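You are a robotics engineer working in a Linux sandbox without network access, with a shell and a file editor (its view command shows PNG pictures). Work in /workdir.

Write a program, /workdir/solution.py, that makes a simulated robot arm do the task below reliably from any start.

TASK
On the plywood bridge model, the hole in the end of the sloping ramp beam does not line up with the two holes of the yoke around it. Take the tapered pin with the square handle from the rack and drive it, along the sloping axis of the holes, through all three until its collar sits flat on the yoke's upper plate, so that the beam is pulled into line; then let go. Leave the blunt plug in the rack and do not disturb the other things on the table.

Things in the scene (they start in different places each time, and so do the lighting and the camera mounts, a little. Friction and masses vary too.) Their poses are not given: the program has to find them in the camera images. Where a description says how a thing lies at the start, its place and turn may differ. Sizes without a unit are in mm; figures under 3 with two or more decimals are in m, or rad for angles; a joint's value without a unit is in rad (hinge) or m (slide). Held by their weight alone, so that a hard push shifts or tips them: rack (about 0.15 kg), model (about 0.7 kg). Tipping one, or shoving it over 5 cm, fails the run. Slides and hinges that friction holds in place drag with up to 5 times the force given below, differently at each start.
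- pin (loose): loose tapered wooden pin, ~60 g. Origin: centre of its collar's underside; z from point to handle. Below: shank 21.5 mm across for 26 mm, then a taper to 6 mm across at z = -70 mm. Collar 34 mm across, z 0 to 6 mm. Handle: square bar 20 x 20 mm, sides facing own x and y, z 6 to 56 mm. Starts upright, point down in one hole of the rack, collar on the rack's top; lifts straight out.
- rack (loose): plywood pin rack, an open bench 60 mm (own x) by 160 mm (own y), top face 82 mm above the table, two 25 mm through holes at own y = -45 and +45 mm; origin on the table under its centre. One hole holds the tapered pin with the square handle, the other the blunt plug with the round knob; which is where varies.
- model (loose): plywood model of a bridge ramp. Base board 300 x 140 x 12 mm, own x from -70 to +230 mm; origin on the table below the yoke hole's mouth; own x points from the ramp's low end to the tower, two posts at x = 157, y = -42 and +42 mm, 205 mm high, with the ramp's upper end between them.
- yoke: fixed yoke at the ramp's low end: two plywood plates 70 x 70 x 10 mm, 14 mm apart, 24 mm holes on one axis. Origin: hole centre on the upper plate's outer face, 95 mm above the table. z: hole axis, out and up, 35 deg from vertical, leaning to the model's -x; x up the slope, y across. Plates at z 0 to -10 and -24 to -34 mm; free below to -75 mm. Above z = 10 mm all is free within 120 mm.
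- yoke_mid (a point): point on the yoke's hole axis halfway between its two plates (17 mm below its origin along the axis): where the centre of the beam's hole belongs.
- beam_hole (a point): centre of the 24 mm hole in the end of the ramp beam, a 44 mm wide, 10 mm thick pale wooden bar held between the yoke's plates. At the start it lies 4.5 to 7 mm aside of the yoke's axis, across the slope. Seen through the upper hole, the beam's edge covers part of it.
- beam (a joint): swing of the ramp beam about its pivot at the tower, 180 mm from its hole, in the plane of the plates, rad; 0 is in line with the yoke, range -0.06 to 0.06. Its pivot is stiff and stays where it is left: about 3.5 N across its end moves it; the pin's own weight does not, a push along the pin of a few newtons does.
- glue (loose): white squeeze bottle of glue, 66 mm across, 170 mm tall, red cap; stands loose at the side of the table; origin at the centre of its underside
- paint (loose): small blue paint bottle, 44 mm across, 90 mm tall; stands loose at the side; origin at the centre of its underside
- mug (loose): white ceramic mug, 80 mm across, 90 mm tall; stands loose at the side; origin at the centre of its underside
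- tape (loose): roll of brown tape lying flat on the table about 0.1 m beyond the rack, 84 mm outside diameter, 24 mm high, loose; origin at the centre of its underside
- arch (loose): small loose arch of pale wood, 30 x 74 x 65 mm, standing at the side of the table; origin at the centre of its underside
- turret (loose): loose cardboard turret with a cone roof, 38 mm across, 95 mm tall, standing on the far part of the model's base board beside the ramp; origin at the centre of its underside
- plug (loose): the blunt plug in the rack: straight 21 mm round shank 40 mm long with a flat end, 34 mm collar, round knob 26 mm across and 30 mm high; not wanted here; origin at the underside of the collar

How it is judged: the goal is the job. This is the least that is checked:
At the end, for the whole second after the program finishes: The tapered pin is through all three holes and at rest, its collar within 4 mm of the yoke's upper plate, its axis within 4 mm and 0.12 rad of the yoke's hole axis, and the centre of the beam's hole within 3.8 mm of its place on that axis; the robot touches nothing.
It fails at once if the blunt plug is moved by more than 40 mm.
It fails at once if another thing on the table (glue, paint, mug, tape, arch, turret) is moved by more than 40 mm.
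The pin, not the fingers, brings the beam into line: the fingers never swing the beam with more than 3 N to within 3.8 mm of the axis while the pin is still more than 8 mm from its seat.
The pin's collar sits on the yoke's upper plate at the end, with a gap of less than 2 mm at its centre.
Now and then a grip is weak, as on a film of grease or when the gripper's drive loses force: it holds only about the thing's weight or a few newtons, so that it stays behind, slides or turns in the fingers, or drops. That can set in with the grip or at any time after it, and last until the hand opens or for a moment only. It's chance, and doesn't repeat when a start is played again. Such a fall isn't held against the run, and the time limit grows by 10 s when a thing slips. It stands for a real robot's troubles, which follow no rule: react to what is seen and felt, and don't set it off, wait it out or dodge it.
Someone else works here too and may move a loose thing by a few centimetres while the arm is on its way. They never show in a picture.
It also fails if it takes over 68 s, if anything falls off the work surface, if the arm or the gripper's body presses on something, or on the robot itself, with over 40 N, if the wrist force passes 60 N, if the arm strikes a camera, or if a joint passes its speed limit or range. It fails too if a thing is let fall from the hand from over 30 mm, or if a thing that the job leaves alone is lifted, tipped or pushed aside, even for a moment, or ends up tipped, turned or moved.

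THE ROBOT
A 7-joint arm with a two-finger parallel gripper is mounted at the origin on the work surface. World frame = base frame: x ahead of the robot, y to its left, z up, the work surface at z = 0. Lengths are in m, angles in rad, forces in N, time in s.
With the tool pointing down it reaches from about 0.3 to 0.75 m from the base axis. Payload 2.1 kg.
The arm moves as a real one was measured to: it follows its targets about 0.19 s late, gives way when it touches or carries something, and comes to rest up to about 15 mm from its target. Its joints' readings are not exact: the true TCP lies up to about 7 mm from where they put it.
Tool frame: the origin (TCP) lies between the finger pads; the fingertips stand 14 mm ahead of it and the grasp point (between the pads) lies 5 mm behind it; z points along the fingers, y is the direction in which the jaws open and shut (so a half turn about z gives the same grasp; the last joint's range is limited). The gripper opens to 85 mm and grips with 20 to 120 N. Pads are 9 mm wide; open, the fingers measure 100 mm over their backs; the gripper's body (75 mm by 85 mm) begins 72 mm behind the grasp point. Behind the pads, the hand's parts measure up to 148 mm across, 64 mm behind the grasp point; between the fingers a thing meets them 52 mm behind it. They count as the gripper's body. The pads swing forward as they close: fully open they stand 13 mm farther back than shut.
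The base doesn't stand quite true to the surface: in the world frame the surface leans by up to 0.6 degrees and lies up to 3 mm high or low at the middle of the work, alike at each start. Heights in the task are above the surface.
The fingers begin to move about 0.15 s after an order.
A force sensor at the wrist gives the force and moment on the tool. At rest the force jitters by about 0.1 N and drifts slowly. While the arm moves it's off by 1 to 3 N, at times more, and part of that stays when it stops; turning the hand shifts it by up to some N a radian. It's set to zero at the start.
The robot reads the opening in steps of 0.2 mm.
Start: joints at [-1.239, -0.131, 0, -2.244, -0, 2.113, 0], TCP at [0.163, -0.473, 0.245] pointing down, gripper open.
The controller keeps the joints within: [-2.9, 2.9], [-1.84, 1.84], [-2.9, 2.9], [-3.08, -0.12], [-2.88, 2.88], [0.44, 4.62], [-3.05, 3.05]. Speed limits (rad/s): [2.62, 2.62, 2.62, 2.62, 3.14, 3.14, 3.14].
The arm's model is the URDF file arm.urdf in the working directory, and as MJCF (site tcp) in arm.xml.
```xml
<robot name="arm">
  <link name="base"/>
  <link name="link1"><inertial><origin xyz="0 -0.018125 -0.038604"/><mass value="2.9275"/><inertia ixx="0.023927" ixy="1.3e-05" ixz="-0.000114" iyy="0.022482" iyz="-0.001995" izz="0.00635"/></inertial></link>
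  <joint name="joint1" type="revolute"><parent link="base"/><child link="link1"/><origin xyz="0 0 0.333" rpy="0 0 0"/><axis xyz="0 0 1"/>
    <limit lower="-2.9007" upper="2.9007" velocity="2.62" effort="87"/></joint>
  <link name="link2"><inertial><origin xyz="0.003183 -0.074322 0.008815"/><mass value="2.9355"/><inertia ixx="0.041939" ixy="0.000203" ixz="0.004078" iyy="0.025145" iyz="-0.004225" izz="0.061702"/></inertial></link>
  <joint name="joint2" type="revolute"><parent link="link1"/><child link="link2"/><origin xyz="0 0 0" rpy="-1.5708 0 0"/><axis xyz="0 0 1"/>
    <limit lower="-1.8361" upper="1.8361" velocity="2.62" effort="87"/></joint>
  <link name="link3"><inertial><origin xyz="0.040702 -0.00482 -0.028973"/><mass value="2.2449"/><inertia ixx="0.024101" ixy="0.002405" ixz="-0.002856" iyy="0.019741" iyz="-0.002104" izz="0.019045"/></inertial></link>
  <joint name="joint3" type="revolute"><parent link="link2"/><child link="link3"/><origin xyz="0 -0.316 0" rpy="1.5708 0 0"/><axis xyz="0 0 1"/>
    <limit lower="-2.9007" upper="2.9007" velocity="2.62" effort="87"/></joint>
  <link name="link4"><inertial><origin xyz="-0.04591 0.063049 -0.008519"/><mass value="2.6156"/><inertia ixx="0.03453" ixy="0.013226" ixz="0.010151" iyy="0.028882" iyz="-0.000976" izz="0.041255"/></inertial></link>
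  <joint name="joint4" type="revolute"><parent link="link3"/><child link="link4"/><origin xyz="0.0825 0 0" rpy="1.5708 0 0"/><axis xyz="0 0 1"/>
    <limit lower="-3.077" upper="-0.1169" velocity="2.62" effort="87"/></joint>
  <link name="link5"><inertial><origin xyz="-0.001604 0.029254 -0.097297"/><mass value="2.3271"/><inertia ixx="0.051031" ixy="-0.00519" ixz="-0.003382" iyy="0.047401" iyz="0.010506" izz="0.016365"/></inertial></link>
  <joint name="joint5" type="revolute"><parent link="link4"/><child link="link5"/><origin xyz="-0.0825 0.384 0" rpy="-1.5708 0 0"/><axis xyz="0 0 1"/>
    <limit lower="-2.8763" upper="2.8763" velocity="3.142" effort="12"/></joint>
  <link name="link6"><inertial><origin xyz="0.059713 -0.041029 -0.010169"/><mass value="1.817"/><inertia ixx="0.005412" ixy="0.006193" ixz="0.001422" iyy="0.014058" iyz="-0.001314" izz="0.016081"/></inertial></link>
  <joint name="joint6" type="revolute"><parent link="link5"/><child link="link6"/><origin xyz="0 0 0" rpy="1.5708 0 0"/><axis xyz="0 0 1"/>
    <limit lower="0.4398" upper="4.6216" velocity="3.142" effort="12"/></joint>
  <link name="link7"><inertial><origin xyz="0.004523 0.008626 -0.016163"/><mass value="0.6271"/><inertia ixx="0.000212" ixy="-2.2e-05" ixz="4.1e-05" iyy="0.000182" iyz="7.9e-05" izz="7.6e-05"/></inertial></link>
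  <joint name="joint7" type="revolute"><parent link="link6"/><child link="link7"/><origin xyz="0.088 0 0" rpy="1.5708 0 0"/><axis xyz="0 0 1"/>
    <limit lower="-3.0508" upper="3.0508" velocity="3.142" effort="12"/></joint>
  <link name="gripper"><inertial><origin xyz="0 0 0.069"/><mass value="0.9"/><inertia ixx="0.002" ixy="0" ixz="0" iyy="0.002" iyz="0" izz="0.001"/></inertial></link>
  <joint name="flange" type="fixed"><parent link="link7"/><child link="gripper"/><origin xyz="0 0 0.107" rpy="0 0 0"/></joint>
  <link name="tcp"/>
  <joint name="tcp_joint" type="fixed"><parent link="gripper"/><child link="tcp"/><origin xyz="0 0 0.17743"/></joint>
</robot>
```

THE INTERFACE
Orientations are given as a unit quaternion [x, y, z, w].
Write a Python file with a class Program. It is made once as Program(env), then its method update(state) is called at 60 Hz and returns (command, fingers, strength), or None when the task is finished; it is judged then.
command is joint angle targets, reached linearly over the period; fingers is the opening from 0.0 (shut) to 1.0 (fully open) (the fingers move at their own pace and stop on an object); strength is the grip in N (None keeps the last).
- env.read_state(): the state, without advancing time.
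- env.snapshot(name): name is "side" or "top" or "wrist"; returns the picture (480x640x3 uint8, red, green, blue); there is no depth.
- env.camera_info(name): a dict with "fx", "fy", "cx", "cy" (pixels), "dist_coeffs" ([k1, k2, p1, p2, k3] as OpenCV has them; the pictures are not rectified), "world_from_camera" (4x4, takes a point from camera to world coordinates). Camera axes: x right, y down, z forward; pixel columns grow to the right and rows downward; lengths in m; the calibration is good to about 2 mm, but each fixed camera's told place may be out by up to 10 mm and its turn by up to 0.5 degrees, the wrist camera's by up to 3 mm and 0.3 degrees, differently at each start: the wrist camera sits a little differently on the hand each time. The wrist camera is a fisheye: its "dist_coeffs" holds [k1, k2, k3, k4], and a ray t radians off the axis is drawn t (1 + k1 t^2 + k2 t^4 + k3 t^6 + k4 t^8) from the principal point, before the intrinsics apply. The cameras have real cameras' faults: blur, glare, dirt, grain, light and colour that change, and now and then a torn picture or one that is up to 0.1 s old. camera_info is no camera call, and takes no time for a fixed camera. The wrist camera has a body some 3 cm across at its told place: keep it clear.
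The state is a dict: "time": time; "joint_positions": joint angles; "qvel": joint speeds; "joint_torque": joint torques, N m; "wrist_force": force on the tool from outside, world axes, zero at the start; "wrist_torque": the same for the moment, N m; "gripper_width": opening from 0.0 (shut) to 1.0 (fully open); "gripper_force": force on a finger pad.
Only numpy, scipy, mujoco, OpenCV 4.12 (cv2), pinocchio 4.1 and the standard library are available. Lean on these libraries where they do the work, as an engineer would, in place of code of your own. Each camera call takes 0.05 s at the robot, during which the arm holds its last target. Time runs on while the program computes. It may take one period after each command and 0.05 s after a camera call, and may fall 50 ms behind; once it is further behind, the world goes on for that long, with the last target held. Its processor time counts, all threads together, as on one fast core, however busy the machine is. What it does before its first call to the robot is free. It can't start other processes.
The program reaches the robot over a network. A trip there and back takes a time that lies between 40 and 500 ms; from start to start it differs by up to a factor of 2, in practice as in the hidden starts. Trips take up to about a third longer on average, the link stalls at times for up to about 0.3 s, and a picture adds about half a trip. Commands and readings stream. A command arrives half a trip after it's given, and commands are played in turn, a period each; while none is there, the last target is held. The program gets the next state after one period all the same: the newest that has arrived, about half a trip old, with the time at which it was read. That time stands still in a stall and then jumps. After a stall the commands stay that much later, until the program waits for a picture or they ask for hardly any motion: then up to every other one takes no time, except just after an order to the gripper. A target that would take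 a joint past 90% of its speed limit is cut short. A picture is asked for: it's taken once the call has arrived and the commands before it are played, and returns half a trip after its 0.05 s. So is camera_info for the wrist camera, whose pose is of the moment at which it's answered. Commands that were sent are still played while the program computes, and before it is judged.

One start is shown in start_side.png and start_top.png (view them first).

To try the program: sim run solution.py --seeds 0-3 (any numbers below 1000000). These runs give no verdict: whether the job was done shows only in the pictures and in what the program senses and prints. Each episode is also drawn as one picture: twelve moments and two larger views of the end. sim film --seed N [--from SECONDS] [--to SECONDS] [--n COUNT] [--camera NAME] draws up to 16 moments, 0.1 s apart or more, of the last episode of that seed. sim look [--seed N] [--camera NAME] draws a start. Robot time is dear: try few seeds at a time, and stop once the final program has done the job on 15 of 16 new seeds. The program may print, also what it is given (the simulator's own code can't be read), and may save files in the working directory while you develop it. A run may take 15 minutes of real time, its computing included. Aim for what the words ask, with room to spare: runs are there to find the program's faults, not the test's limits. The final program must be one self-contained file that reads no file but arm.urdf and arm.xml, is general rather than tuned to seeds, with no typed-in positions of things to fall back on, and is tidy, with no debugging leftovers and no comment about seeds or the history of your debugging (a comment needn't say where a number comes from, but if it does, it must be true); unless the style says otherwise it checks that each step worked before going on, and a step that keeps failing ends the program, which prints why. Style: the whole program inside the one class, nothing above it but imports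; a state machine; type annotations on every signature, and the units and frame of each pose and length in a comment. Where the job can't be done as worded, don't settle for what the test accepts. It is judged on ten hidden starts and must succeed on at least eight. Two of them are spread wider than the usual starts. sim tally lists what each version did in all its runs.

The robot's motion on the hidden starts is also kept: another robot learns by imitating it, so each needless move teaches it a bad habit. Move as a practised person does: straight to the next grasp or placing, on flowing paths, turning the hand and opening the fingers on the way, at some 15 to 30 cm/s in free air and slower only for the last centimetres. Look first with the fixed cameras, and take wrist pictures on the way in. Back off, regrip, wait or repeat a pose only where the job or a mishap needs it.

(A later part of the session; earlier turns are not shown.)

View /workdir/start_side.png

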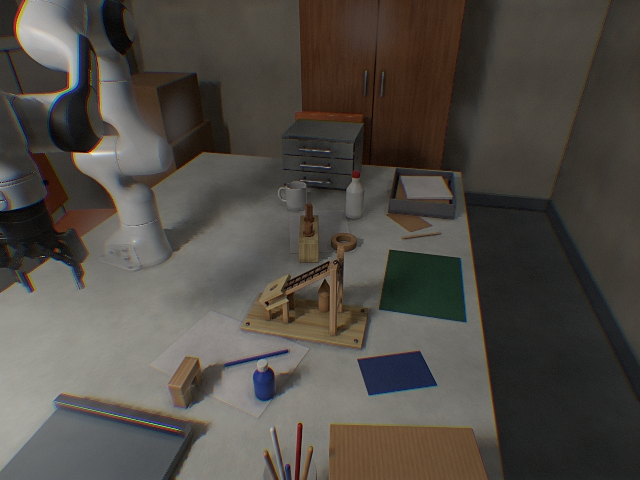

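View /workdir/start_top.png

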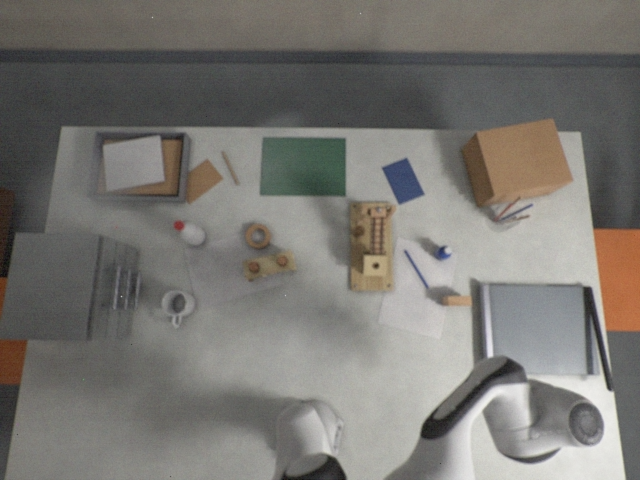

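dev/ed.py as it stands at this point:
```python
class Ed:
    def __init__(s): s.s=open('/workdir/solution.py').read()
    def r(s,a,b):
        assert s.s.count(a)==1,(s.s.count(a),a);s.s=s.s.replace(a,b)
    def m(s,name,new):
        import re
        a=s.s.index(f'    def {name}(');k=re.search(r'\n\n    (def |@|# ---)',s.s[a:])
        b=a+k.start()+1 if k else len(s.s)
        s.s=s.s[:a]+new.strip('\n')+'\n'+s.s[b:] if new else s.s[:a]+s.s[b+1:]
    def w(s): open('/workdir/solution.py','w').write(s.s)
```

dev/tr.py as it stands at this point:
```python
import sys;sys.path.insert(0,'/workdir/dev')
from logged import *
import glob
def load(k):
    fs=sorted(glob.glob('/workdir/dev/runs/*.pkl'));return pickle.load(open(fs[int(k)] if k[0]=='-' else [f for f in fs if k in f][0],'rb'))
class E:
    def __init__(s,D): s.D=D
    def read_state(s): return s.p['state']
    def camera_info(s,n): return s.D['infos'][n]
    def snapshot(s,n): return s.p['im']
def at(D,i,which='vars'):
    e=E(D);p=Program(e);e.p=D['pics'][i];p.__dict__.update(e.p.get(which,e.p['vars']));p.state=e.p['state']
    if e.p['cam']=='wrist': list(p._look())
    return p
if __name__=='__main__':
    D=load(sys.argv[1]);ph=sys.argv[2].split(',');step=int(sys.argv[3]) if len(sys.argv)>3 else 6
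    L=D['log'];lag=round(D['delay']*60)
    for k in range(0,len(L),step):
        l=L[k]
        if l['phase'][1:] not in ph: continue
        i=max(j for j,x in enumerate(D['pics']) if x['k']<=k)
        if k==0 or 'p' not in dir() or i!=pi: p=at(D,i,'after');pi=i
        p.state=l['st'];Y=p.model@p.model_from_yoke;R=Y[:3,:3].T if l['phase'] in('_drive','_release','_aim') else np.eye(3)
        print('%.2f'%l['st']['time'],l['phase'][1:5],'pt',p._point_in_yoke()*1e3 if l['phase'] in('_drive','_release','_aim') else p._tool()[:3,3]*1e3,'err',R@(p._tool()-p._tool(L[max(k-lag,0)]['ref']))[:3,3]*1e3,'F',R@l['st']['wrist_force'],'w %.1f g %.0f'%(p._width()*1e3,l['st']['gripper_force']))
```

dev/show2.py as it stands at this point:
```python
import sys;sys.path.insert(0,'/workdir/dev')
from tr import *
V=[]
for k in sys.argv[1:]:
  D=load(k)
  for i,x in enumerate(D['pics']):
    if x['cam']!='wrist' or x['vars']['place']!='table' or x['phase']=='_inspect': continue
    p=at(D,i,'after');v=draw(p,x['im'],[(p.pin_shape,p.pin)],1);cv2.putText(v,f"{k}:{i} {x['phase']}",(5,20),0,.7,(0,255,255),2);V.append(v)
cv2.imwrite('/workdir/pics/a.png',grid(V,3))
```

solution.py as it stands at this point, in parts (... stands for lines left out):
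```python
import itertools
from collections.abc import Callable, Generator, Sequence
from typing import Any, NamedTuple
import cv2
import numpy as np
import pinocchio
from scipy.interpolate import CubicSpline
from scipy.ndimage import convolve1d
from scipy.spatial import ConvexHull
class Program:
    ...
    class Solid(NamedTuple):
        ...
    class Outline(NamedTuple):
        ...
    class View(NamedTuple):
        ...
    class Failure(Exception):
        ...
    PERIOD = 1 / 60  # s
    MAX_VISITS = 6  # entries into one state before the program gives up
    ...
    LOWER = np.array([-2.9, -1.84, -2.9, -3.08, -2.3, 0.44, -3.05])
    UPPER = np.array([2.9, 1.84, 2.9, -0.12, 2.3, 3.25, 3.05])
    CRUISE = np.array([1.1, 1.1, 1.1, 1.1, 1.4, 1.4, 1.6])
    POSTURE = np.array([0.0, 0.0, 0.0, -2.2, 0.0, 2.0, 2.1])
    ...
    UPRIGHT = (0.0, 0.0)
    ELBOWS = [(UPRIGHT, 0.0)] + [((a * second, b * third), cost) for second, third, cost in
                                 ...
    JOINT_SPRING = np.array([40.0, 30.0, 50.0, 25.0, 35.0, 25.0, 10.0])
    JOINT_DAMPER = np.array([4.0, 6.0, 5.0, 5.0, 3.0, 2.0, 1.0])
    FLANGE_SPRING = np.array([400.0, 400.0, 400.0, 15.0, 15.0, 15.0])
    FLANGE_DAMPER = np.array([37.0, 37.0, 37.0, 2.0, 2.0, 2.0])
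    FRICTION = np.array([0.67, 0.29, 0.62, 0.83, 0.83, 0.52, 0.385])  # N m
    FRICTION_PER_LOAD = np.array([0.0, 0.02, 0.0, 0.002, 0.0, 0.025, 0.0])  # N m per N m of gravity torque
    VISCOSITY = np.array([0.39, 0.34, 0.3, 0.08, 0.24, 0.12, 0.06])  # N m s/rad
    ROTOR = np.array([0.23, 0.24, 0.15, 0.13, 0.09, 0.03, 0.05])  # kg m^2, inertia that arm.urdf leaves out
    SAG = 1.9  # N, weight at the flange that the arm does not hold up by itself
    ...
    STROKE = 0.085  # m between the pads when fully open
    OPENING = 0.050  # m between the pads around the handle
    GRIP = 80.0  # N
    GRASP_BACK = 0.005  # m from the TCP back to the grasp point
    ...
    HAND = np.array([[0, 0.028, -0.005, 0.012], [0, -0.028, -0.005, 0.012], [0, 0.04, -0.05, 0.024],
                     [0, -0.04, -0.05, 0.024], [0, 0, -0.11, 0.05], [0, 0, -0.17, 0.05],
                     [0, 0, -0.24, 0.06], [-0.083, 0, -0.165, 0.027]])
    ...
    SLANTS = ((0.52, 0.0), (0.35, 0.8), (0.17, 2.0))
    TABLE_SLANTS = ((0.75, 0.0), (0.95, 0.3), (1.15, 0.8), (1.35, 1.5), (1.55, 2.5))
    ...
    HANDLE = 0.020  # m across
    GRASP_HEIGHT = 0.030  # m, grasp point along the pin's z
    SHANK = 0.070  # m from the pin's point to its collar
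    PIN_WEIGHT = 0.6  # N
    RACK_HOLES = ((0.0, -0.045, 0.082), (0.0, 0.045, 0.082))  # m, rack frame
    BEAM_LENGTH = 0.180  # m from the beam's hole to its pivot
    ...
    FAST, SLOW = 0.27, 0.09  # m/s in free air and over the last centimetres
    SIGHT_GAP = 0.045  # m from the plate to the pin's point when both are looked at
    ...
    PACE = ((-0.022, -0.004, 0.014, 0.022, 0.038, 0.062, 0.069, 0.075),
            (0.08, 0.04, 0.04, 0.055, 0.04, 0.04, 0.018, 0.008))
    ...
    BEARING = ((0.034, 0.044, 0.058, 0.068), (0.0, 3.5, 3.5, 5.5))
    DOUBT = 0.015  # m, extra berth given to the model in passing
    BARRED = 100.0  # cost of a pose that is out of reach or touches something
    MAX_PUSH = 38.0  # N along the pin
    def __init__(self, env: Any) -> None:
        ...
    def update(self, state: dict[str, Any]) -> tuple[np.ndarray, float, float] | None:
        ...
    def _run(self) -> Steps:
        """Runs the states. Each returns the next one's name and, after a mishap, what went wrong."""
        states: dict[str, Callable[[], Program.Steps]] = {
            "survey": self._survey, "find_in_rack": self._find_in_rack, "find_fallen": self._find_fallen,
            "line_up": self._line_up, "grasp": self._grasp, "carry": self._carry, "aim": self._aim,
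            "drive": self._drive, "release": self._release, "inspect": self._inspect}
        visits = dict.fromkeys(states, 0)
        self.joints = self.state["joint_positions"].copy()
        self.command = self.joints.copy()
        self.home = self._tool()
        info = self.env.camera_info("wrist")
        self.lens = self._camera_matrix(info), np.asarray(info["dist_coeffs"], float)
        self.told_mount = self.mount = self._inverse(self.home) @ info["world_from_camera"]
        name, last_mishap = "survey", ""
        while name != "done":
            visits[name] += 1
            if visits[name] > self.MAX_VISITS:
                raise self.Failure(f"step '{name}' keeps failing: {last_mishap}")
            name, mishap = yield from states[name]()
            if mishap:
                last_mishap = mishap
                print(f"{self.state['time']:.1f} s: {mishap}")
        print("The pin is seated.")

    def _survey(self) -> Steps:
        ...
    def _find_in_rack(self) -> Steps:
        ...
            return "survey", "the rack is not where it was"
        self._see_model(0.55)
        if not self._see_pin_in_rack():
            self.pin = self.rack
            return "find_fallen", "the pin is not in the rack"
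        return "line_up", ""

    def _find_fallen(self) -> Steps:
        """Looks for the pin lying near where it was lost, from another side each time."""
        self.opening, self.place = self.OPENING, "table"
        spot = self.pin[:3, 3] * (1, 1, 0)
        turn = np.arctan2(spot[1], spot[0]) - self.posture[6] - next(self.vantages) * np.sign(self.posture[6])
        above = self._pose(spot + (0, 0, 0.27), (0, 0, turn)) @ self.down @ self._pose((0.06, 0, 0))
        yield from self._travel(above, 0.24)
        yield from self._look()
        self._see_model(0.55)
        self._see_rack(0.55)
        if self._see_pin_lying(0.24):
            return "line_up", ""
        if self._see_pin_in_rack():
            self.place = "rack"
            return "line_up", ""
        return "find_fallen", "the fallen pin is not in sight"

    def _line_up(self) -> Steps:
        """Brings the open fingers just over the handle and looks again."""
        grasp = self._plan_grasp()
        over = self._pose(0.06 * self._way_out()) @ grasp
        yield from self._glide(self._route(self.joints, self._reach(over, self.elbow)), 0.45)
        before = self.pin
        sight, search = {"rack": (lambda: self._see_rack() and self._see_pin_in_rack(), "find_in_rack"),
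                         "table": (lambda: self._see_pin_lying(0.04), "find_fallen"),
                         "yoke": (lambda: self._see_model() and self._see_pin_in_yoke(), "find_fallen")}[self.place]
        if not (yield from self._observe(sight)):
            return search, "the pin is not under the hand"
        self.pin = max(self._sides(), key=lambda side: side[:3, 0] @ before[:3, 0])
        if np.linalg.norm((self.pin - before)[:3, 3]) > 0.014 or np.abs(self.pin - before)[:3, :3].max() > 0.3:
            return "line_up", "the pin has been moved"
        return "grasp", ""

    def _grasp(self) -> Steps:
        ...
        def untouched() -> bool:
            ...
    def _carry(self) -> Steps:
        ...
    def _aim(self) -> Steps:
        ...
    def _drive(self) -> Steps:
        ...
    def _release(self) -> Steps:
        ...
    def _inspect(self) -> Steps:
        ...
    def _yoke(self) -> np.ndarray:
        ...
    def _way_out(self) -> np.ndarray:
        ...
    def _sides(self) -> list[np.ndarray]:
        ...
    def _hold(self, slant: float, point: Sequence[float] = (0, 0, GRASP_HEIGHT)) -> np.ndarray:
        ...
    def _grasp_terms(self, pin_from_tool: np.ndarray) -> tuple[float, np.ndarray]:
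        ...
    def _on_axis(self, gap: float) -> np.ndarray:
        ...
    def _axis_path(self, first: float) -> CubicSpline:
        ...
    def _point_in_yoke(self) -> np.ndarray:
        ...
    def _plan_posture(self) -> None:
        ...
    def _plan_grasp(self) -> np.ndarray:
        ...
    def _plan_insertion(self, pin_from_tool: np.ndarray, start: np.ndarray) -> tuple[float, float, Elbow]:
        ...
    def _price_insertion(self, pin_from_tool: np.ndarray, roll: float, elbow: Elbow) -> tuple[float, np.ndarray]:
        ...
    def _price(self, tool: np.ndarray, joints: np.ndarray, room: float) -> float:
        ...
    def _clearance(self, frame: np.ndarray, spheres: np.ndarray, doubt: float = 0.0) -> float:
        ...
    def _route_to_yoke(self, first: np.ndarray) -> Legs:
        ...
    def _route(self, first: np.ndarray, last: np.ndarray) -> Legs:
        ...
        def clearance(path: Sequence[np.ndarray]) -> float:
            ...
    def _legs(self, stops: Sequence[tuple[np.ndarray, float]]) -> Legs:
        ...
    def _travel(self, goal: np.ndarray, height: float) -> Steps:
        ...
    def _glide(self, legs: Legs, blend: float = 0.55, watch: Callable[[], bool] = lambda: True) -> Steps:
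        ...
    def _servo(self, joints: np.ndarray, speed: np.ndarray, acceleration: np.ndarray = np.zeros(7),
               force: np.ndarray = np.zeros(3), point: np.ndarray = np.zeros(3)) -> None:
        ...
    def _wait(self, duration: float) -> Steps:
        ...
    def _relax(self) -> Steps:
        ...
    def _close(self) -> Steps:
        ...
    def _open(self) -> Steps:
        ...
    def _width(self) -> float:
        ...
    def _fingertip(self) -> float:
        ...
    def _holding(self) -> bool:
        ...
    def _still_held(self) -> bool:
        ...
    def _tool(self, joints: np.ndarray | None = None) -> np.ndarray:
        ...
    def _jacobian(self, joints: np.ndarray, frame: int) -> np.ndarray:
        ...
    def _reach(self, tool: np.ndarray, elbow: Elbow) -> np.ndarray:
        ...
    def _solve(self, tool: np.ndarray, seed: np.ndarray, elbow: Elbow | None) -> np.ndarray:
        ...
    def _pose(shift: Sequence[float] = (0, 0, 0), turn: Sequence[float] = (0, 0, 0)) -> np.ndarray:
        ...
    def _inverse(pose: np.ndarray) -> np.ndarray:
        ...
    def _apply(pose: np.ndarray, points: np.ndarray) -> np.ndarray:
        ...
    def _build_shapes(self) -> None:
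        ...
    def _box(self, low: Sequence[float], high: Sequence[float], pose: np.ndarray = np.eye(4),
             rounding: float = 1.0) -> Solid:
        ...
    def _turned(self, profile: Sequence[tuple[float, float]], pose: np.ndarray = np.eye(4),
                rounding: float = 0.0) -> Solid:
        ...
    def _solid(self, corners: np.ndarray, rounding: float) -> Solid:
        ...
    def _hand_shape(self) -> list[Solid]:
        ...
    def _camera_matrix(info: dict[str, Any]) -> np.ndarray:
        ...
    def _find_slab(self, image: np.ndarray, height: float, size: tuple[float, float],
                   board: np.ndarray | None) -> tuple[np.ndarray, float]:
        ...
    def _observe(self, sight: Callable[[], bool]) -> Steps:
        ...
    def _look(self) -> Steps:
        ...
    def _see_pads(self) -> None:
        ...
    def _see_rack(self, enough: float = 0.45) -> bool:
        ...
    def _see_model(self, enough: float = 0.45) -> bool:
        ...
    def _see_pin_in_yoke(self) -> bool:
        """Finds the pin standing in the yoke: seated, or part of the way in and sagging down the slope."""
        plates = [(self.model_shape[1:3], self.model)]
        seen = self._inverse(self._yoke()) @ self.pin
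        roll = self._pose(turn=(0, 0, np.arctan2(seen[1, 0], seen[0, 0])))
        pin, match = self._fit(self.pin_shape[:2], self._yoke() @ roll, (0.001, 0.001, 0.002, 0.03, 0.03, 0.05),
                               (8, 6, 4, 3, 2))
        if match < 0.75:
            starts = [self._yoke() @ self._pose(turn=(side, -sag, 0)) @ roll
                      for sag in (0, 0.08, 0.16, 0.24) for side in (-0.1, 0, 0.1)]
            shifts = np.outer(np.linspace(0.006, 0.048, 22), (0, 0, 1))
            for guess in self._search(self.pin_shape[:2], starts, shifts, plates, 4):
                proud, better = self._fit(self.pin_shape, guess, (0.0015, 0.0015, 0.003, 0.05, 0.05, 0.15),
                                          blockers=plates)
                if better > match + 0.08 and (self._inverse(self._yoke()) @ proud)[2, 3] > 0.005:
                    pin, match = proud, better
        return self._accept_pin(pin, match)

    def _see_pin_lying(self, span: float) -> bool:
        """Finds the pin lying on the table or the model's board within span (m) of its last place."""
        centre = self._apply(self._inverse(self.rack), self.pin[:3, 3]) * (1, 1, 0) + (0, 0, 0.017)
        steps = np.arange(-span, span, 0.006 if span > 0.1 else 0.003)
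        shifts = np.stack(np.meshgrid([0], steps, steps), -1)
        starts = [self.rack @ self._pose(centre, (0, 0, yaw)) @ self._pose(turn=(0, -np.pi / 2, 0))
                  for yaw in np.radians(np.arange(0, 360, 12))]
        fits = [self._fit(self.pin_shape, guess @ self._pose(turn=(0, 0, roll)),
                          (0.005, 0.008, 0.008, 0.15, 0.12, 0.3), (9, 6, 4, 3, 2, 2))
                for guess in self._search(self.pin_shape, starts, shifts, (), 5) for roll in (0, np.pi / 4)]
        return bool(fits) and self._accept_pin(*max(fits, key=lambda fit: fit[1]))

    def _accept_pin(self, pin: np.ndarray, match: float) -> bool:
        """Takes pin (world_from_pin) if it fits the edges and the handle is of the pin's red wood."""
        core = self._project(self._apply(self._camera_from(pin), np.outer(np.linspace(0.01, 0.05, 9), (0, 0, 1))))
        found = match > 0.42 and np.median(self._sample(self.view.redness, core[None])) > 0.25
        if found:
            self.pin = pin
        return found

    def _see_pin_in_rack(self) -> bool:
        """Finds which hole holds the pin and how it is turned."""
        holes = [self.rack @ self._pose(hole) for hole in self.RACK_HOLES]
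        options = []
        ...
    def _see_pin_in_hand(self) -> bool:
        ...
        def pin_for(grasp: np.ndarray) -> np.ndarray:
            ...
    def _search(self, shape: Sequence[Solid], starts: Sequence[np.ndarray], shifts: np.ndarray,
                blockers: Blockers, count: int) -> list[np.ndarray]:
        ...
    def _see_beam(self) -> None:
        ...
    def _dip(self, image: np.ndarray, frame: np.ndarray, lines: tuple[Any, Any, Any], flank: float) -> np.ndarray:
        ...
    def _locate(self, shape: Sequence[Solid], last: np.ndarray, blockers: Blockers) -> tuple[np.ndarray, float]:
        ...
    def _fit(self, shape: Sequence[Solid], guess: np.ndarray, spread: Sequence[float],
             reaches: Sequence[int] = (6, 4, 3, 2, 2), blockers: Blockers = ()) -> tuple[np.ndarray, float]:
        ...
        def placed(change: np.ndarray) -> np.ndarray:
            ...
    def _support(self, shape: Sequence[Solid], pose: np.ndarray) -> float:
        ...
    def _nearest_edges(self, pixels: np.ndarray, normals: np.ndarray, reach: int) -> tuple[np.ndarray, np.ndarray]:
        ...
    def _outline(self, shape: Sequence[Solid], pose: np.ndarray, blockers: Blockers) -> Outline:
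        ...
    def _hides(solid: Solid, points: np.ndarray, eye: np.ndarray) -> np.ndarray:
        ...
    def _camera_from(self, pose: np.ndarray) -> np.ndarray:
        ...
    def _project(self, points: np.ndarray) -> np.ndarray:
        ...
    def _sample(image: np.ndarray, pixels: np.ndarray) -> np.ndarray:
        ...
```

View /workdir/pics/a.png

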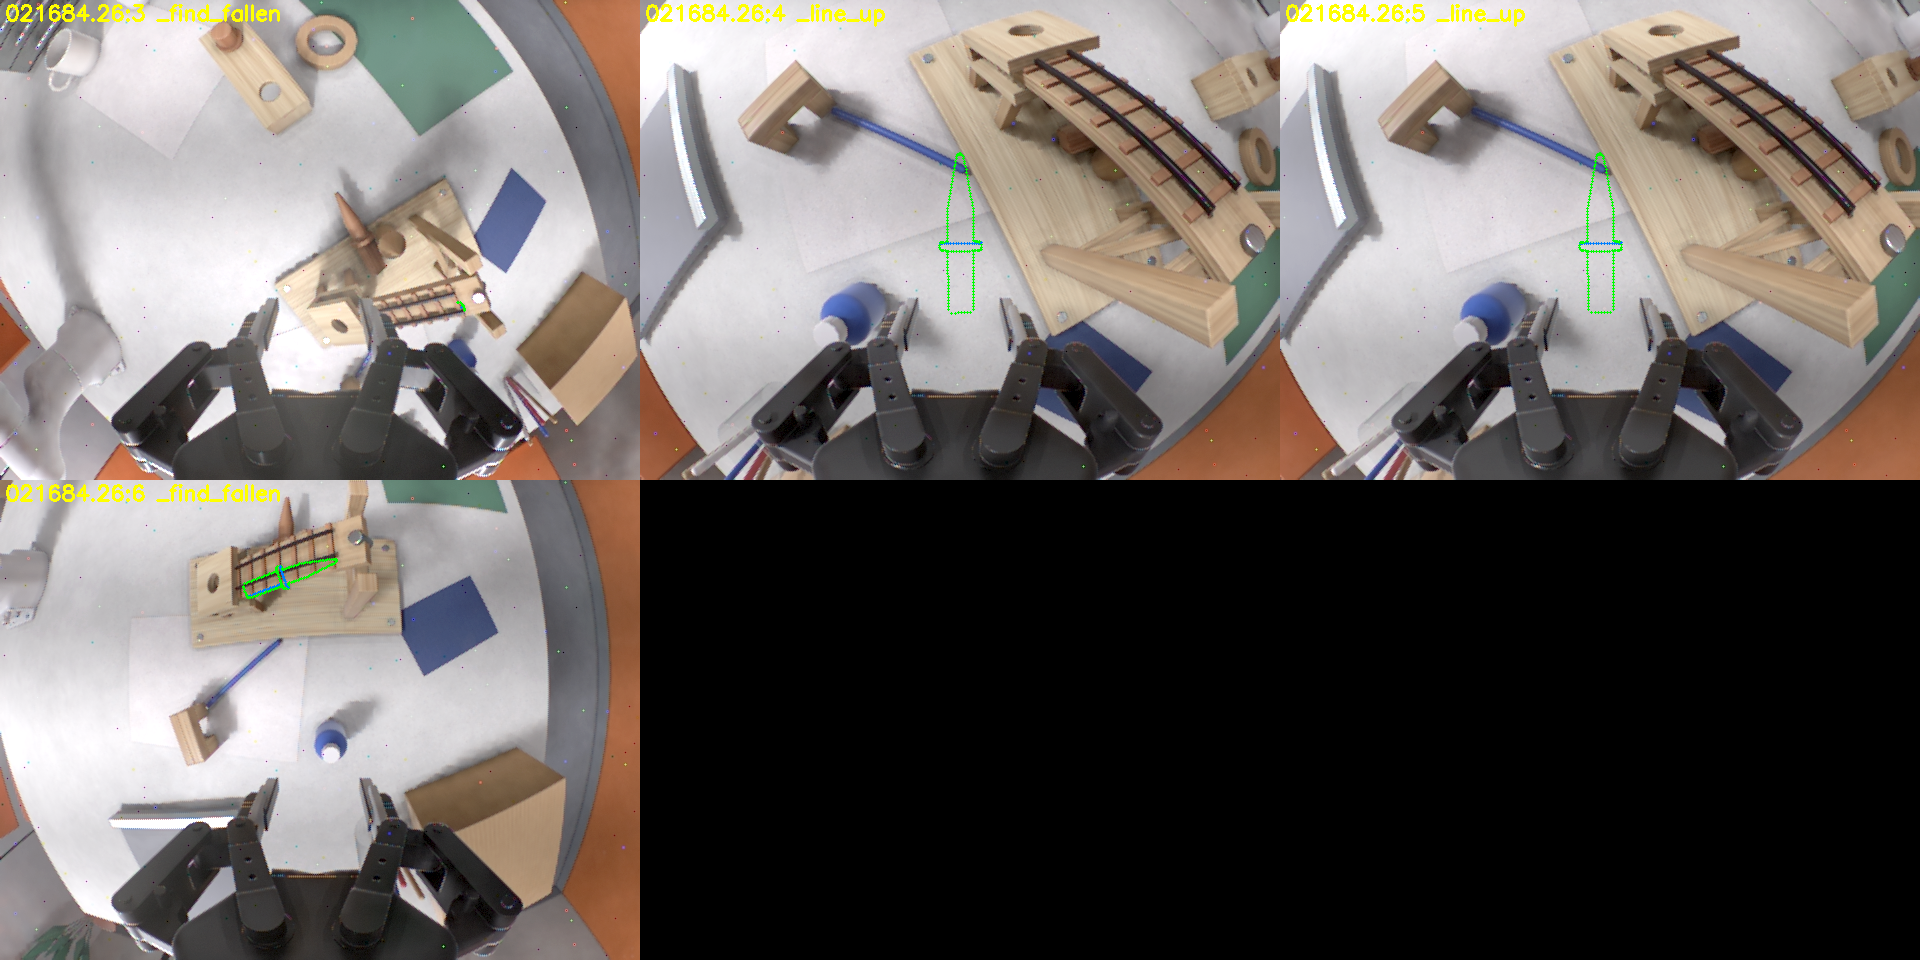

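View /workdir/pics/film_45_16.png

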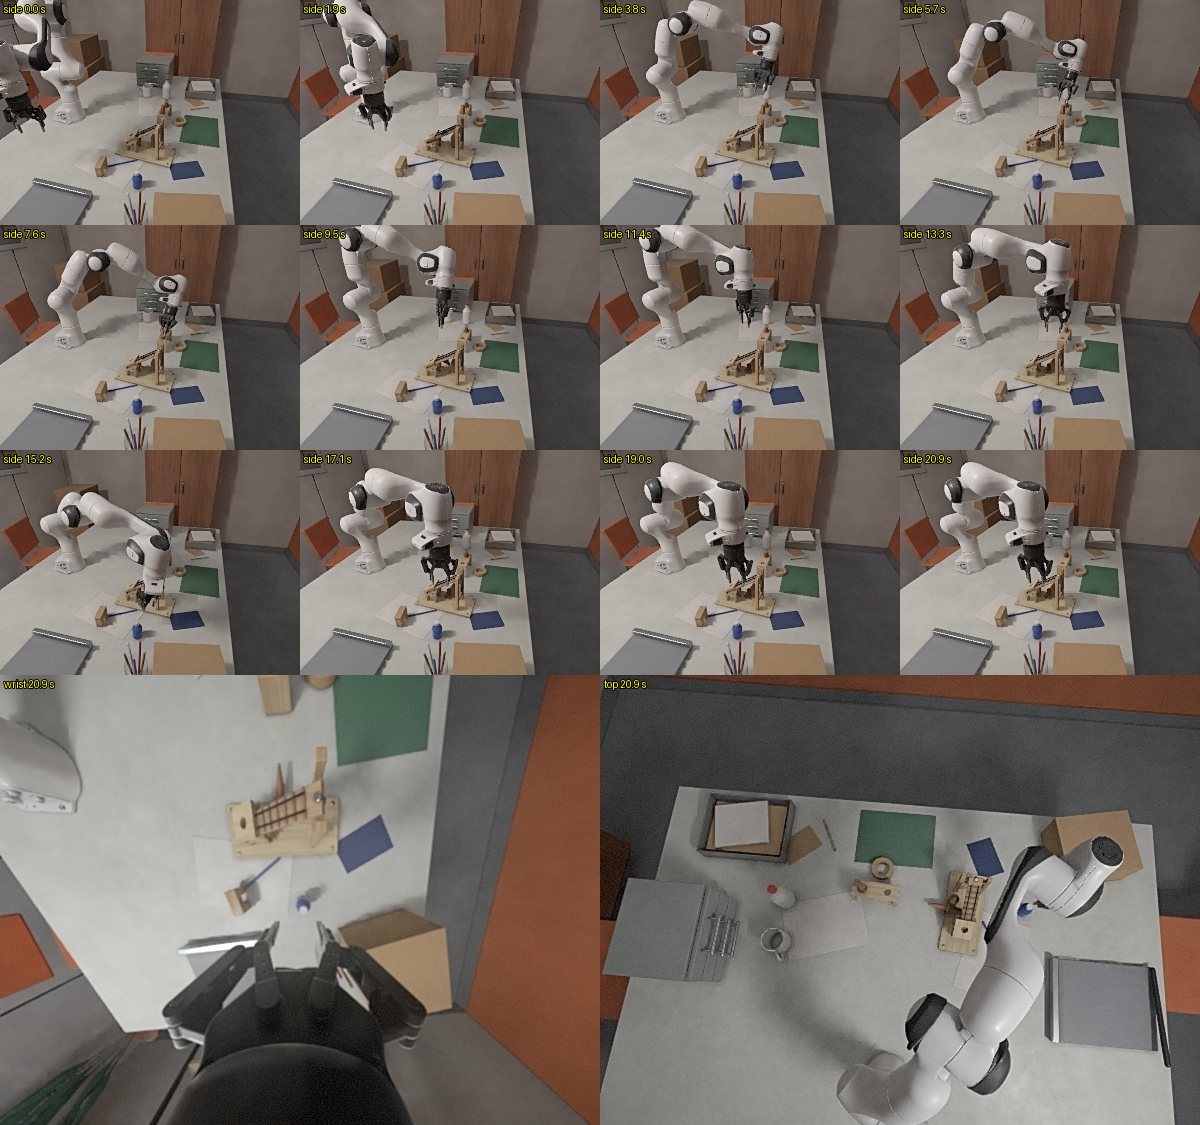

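```bash
cd /workdir && python - <<'E'
import sys;sys.path.insert(0,'dev')
from ed import *
e=Ed()
e.m('_see_pin_lying','''
    def _see_pin_lying(self, span: float) -> bool:
        """Finds the pin lying on the table or the model's board within span (m) of its last place."""
        blockers = [(self.model_shape[1:3] + self.ramp_shape[:1], self.model), (self.rack_shape[:3], self.rack)]
        centre = self._apply(self._inverse(self.rack), self.pin[:3, 3]) * (1, 1, 0) + (0, 0, 0.02)
        steps = np.arange(-span, span, 0.006 if span > 0.1 else 0.003)
        shifts = np.stack(np.meshgrid([0], steps, steps), -1)
        starts = [self.rack @ self._pose(centre, (0, 0, yaw)) @ self._pose(turn=(0, -np.pi / 2, 0))
                  for yaw in np.radians(np.arange(0, 360, 12))]
        best = (self.pin, 0.0)
        for guess, roll in itertools.product(self._search(self.pin_shape, starts, shifts, (), 10), (0, np.pi / 4)):
            pin, match = self._fit(self.pin_shape, guess @ self._pose(turn=(0, 0, roll)),
                                   (0.006, 0.008, 0.008, 0.15, 0.15, 0.3), (9, 6, 4, 3, 2, 2), blockers)
            shown = self._outline(self.pin_shape, pin, blockers).rim.sum()
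            match *= min(shown / 110, 1.0)  # a glimpse proves little
            if match > best[1] and self._pin_coloured(pin):
                best = (pin, match)
        return self._accept_pin(*best)
''')
e.m('_accept_pin','''
    def _pin_coloured(self, pin: np.ndarray) -> bool:
        """Whether red wood shows where the handle of a pin at world_from_pin would be."""
        core = self._project(self._apply(self._camera_from(pin), np.outer(np.linspace(0.01, 0.05, 9), (0, 0, 1))))
        return bool(np.median(self._sample(self.view.redness, core[None])) > 0.25)

    def _accept_pin(self, pin: np.ndarray, match: float) -> bool:
        """Takes pin (world_from_pin) if it fits the edges and has the pin's colour."""
        found = match > 0.42 and self._pin_coloured(pin)
        if found:
            self.pin = pin
        return found
''')
e.w()
E
cat > dev/fall2.py <<'E'
from tr import *
V=[]
for k in ['021279.63','021280.17','021285.26','021684.26','021688.35']:
  D=load(k)
  for i,x in enumerate(D['pics']):
    if x['cam']!='wrist' or x['phase'] not in('_find_fallen','_line_up') or x['vars']['place']!='table' or (k,i)==('021684.26',5): continue
    p=at(D,i)
    if x['phase']=='_find_fallen': p._see_model(.55);p._see_rack(.55)
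    t=time.process_time();r=p._see_pin_lying(.24 if x['phase']=='_find_fallen' else .04)
    core=p._project(p._apply(p._camera_from(p.pin),np.outer(np.linspace(-.06,.05,12),(0,0,1))))
    print(k,i,r,'%.2f'%(time.process_time()-t),np.array(p.fits)*100,p._outline(p.pin_shape,p.pin,()).rim.sum(),p.pin[:3,3]*1e3,'\n    red',p._sample(p.view.redness,core[None])[0]*100)
    v=draw(p,x['im'],[(p.pin_shape,p.pin)] if r else [],1);cv2.putText(v,f"{k}:{i} {x['phase']}",(5,20),0,.7,(0,255,255),2);V.append(v)
cv2.imwrite('/workdir/pics/a.png',grid(V,3))
E
OMP_NUM_THREADS=1 python dev/fall2.py
```

View /workdir/pics/a.png

```text
021279.63 3 True 1.43 [89. 89. 45. 50. 57. 56. 90. 87. 56. 51. 65. 62.  0.  0.  0.  0. 35. 42.  0.  0.] 161 [454.7 -79.9  18.1] 
    red [57.2 62.3 61.5 61.3 59.6 56.  74.1 44.2 50.3 52.2 52.3 51.4]
021280.17 3 True 1.44 [95. 96. 67. 62. 63. 59. 46. 47. 92. 94.  0.  0.  0.  0. 40. 39. 33. 34. 51. 36.] 161 [391.2 153.5  11.8] 
    red [75.5 79.7 78.6 80.  77.4 77.1 87.4 68.5 93.6 83.9 85.9 85.3]
021285.26 3 True 1.47 [75. 78. 42. 38. 44. 45. 28. 19. 41. 41. 63. 58. 35. 40.  0.  0. 48. 30. 76. 78.] 167 [484.  -45.7  28.8] 
    red [10.   9.1 18.5 21.3 20.4 24.9 31.9 42.5 50.6 52.3 53.9 57.2]
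021285.26 4 True 1.41 [77. 76. 59. 58.  0.  0.  0.  0. 47. 33. 58. 53. 51. 44. 38. 42.  0.  0.  0.  0.] 159 [487.3 -44.2  19.3] 
    red [57.9 58.7 58.1 55.9 58.2 61.7 61.5 58.6 57.7 38.2 29.1 30.4]
021684.26 3 True 1.43 [81. 84.  0.  0. 53. 52. 52. 52.  0.  0. 50. 51.  0.  0. 39. 41.  0.  0. 49. 47.] 163 [ 589.1 -172.5   28. ] 
    red [60.  59.9 60.4 59.6 58.3 58.3 58.3 54.3 56.2 58.3 58.6 58.8]
021684.26 4 False 0.41 [21. 25. 35. 21. 14. 15. 21. 21.  7.  6. 25.  9. 13. 13. 14. 13. 18. 21. 15. 14.] 159 [ 607.  -343.8   29.4] 
    red [-102.3   -1.5   -0.6   -0.8   -0.5   -1.5   -1.4   -2.1   -2.6   -2.3   -2.1   -2.7]
021684.26 6 True 1.49 [48. 42. 46. 52. 85. 85.  0.  0. 41. 50. 49. 75. 74. 36. 53. 55. 47. 33.  0.  0.] 164 [ 584.3 -162.5   27.4] 
    red [35.6 56.7 67.9 48.  32.7 55.8 63.9 67.3 70.2 68.2 58.2 10. ]
021688.35 3 True 1.47 [99. 99. 62. 52. 56. 58. 99. 99.  0.  0. 30. 43. 53. 48.  0.  0. 72. 67. 14. 15.] 161 [389.8 113.1  12.5] 
    red [72.7 75.6 75.3 76.9 79.8 79.7 92.6 69.1 86.9 90.7 92.8 90.8]
021688.35 4 True 0.42 [90. 82. 55. 50. 51. 46. 30. 39. 46. 44. 28. 22. 33. 34. 46. 55. 29. 29. 26. 23.] 158 [390.3 118.9  17.2] 
    red [49.7 45.8 63.5 65.  65.6 73.4 70.  83.1 87.5 83.6 84.8 87.1]
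```

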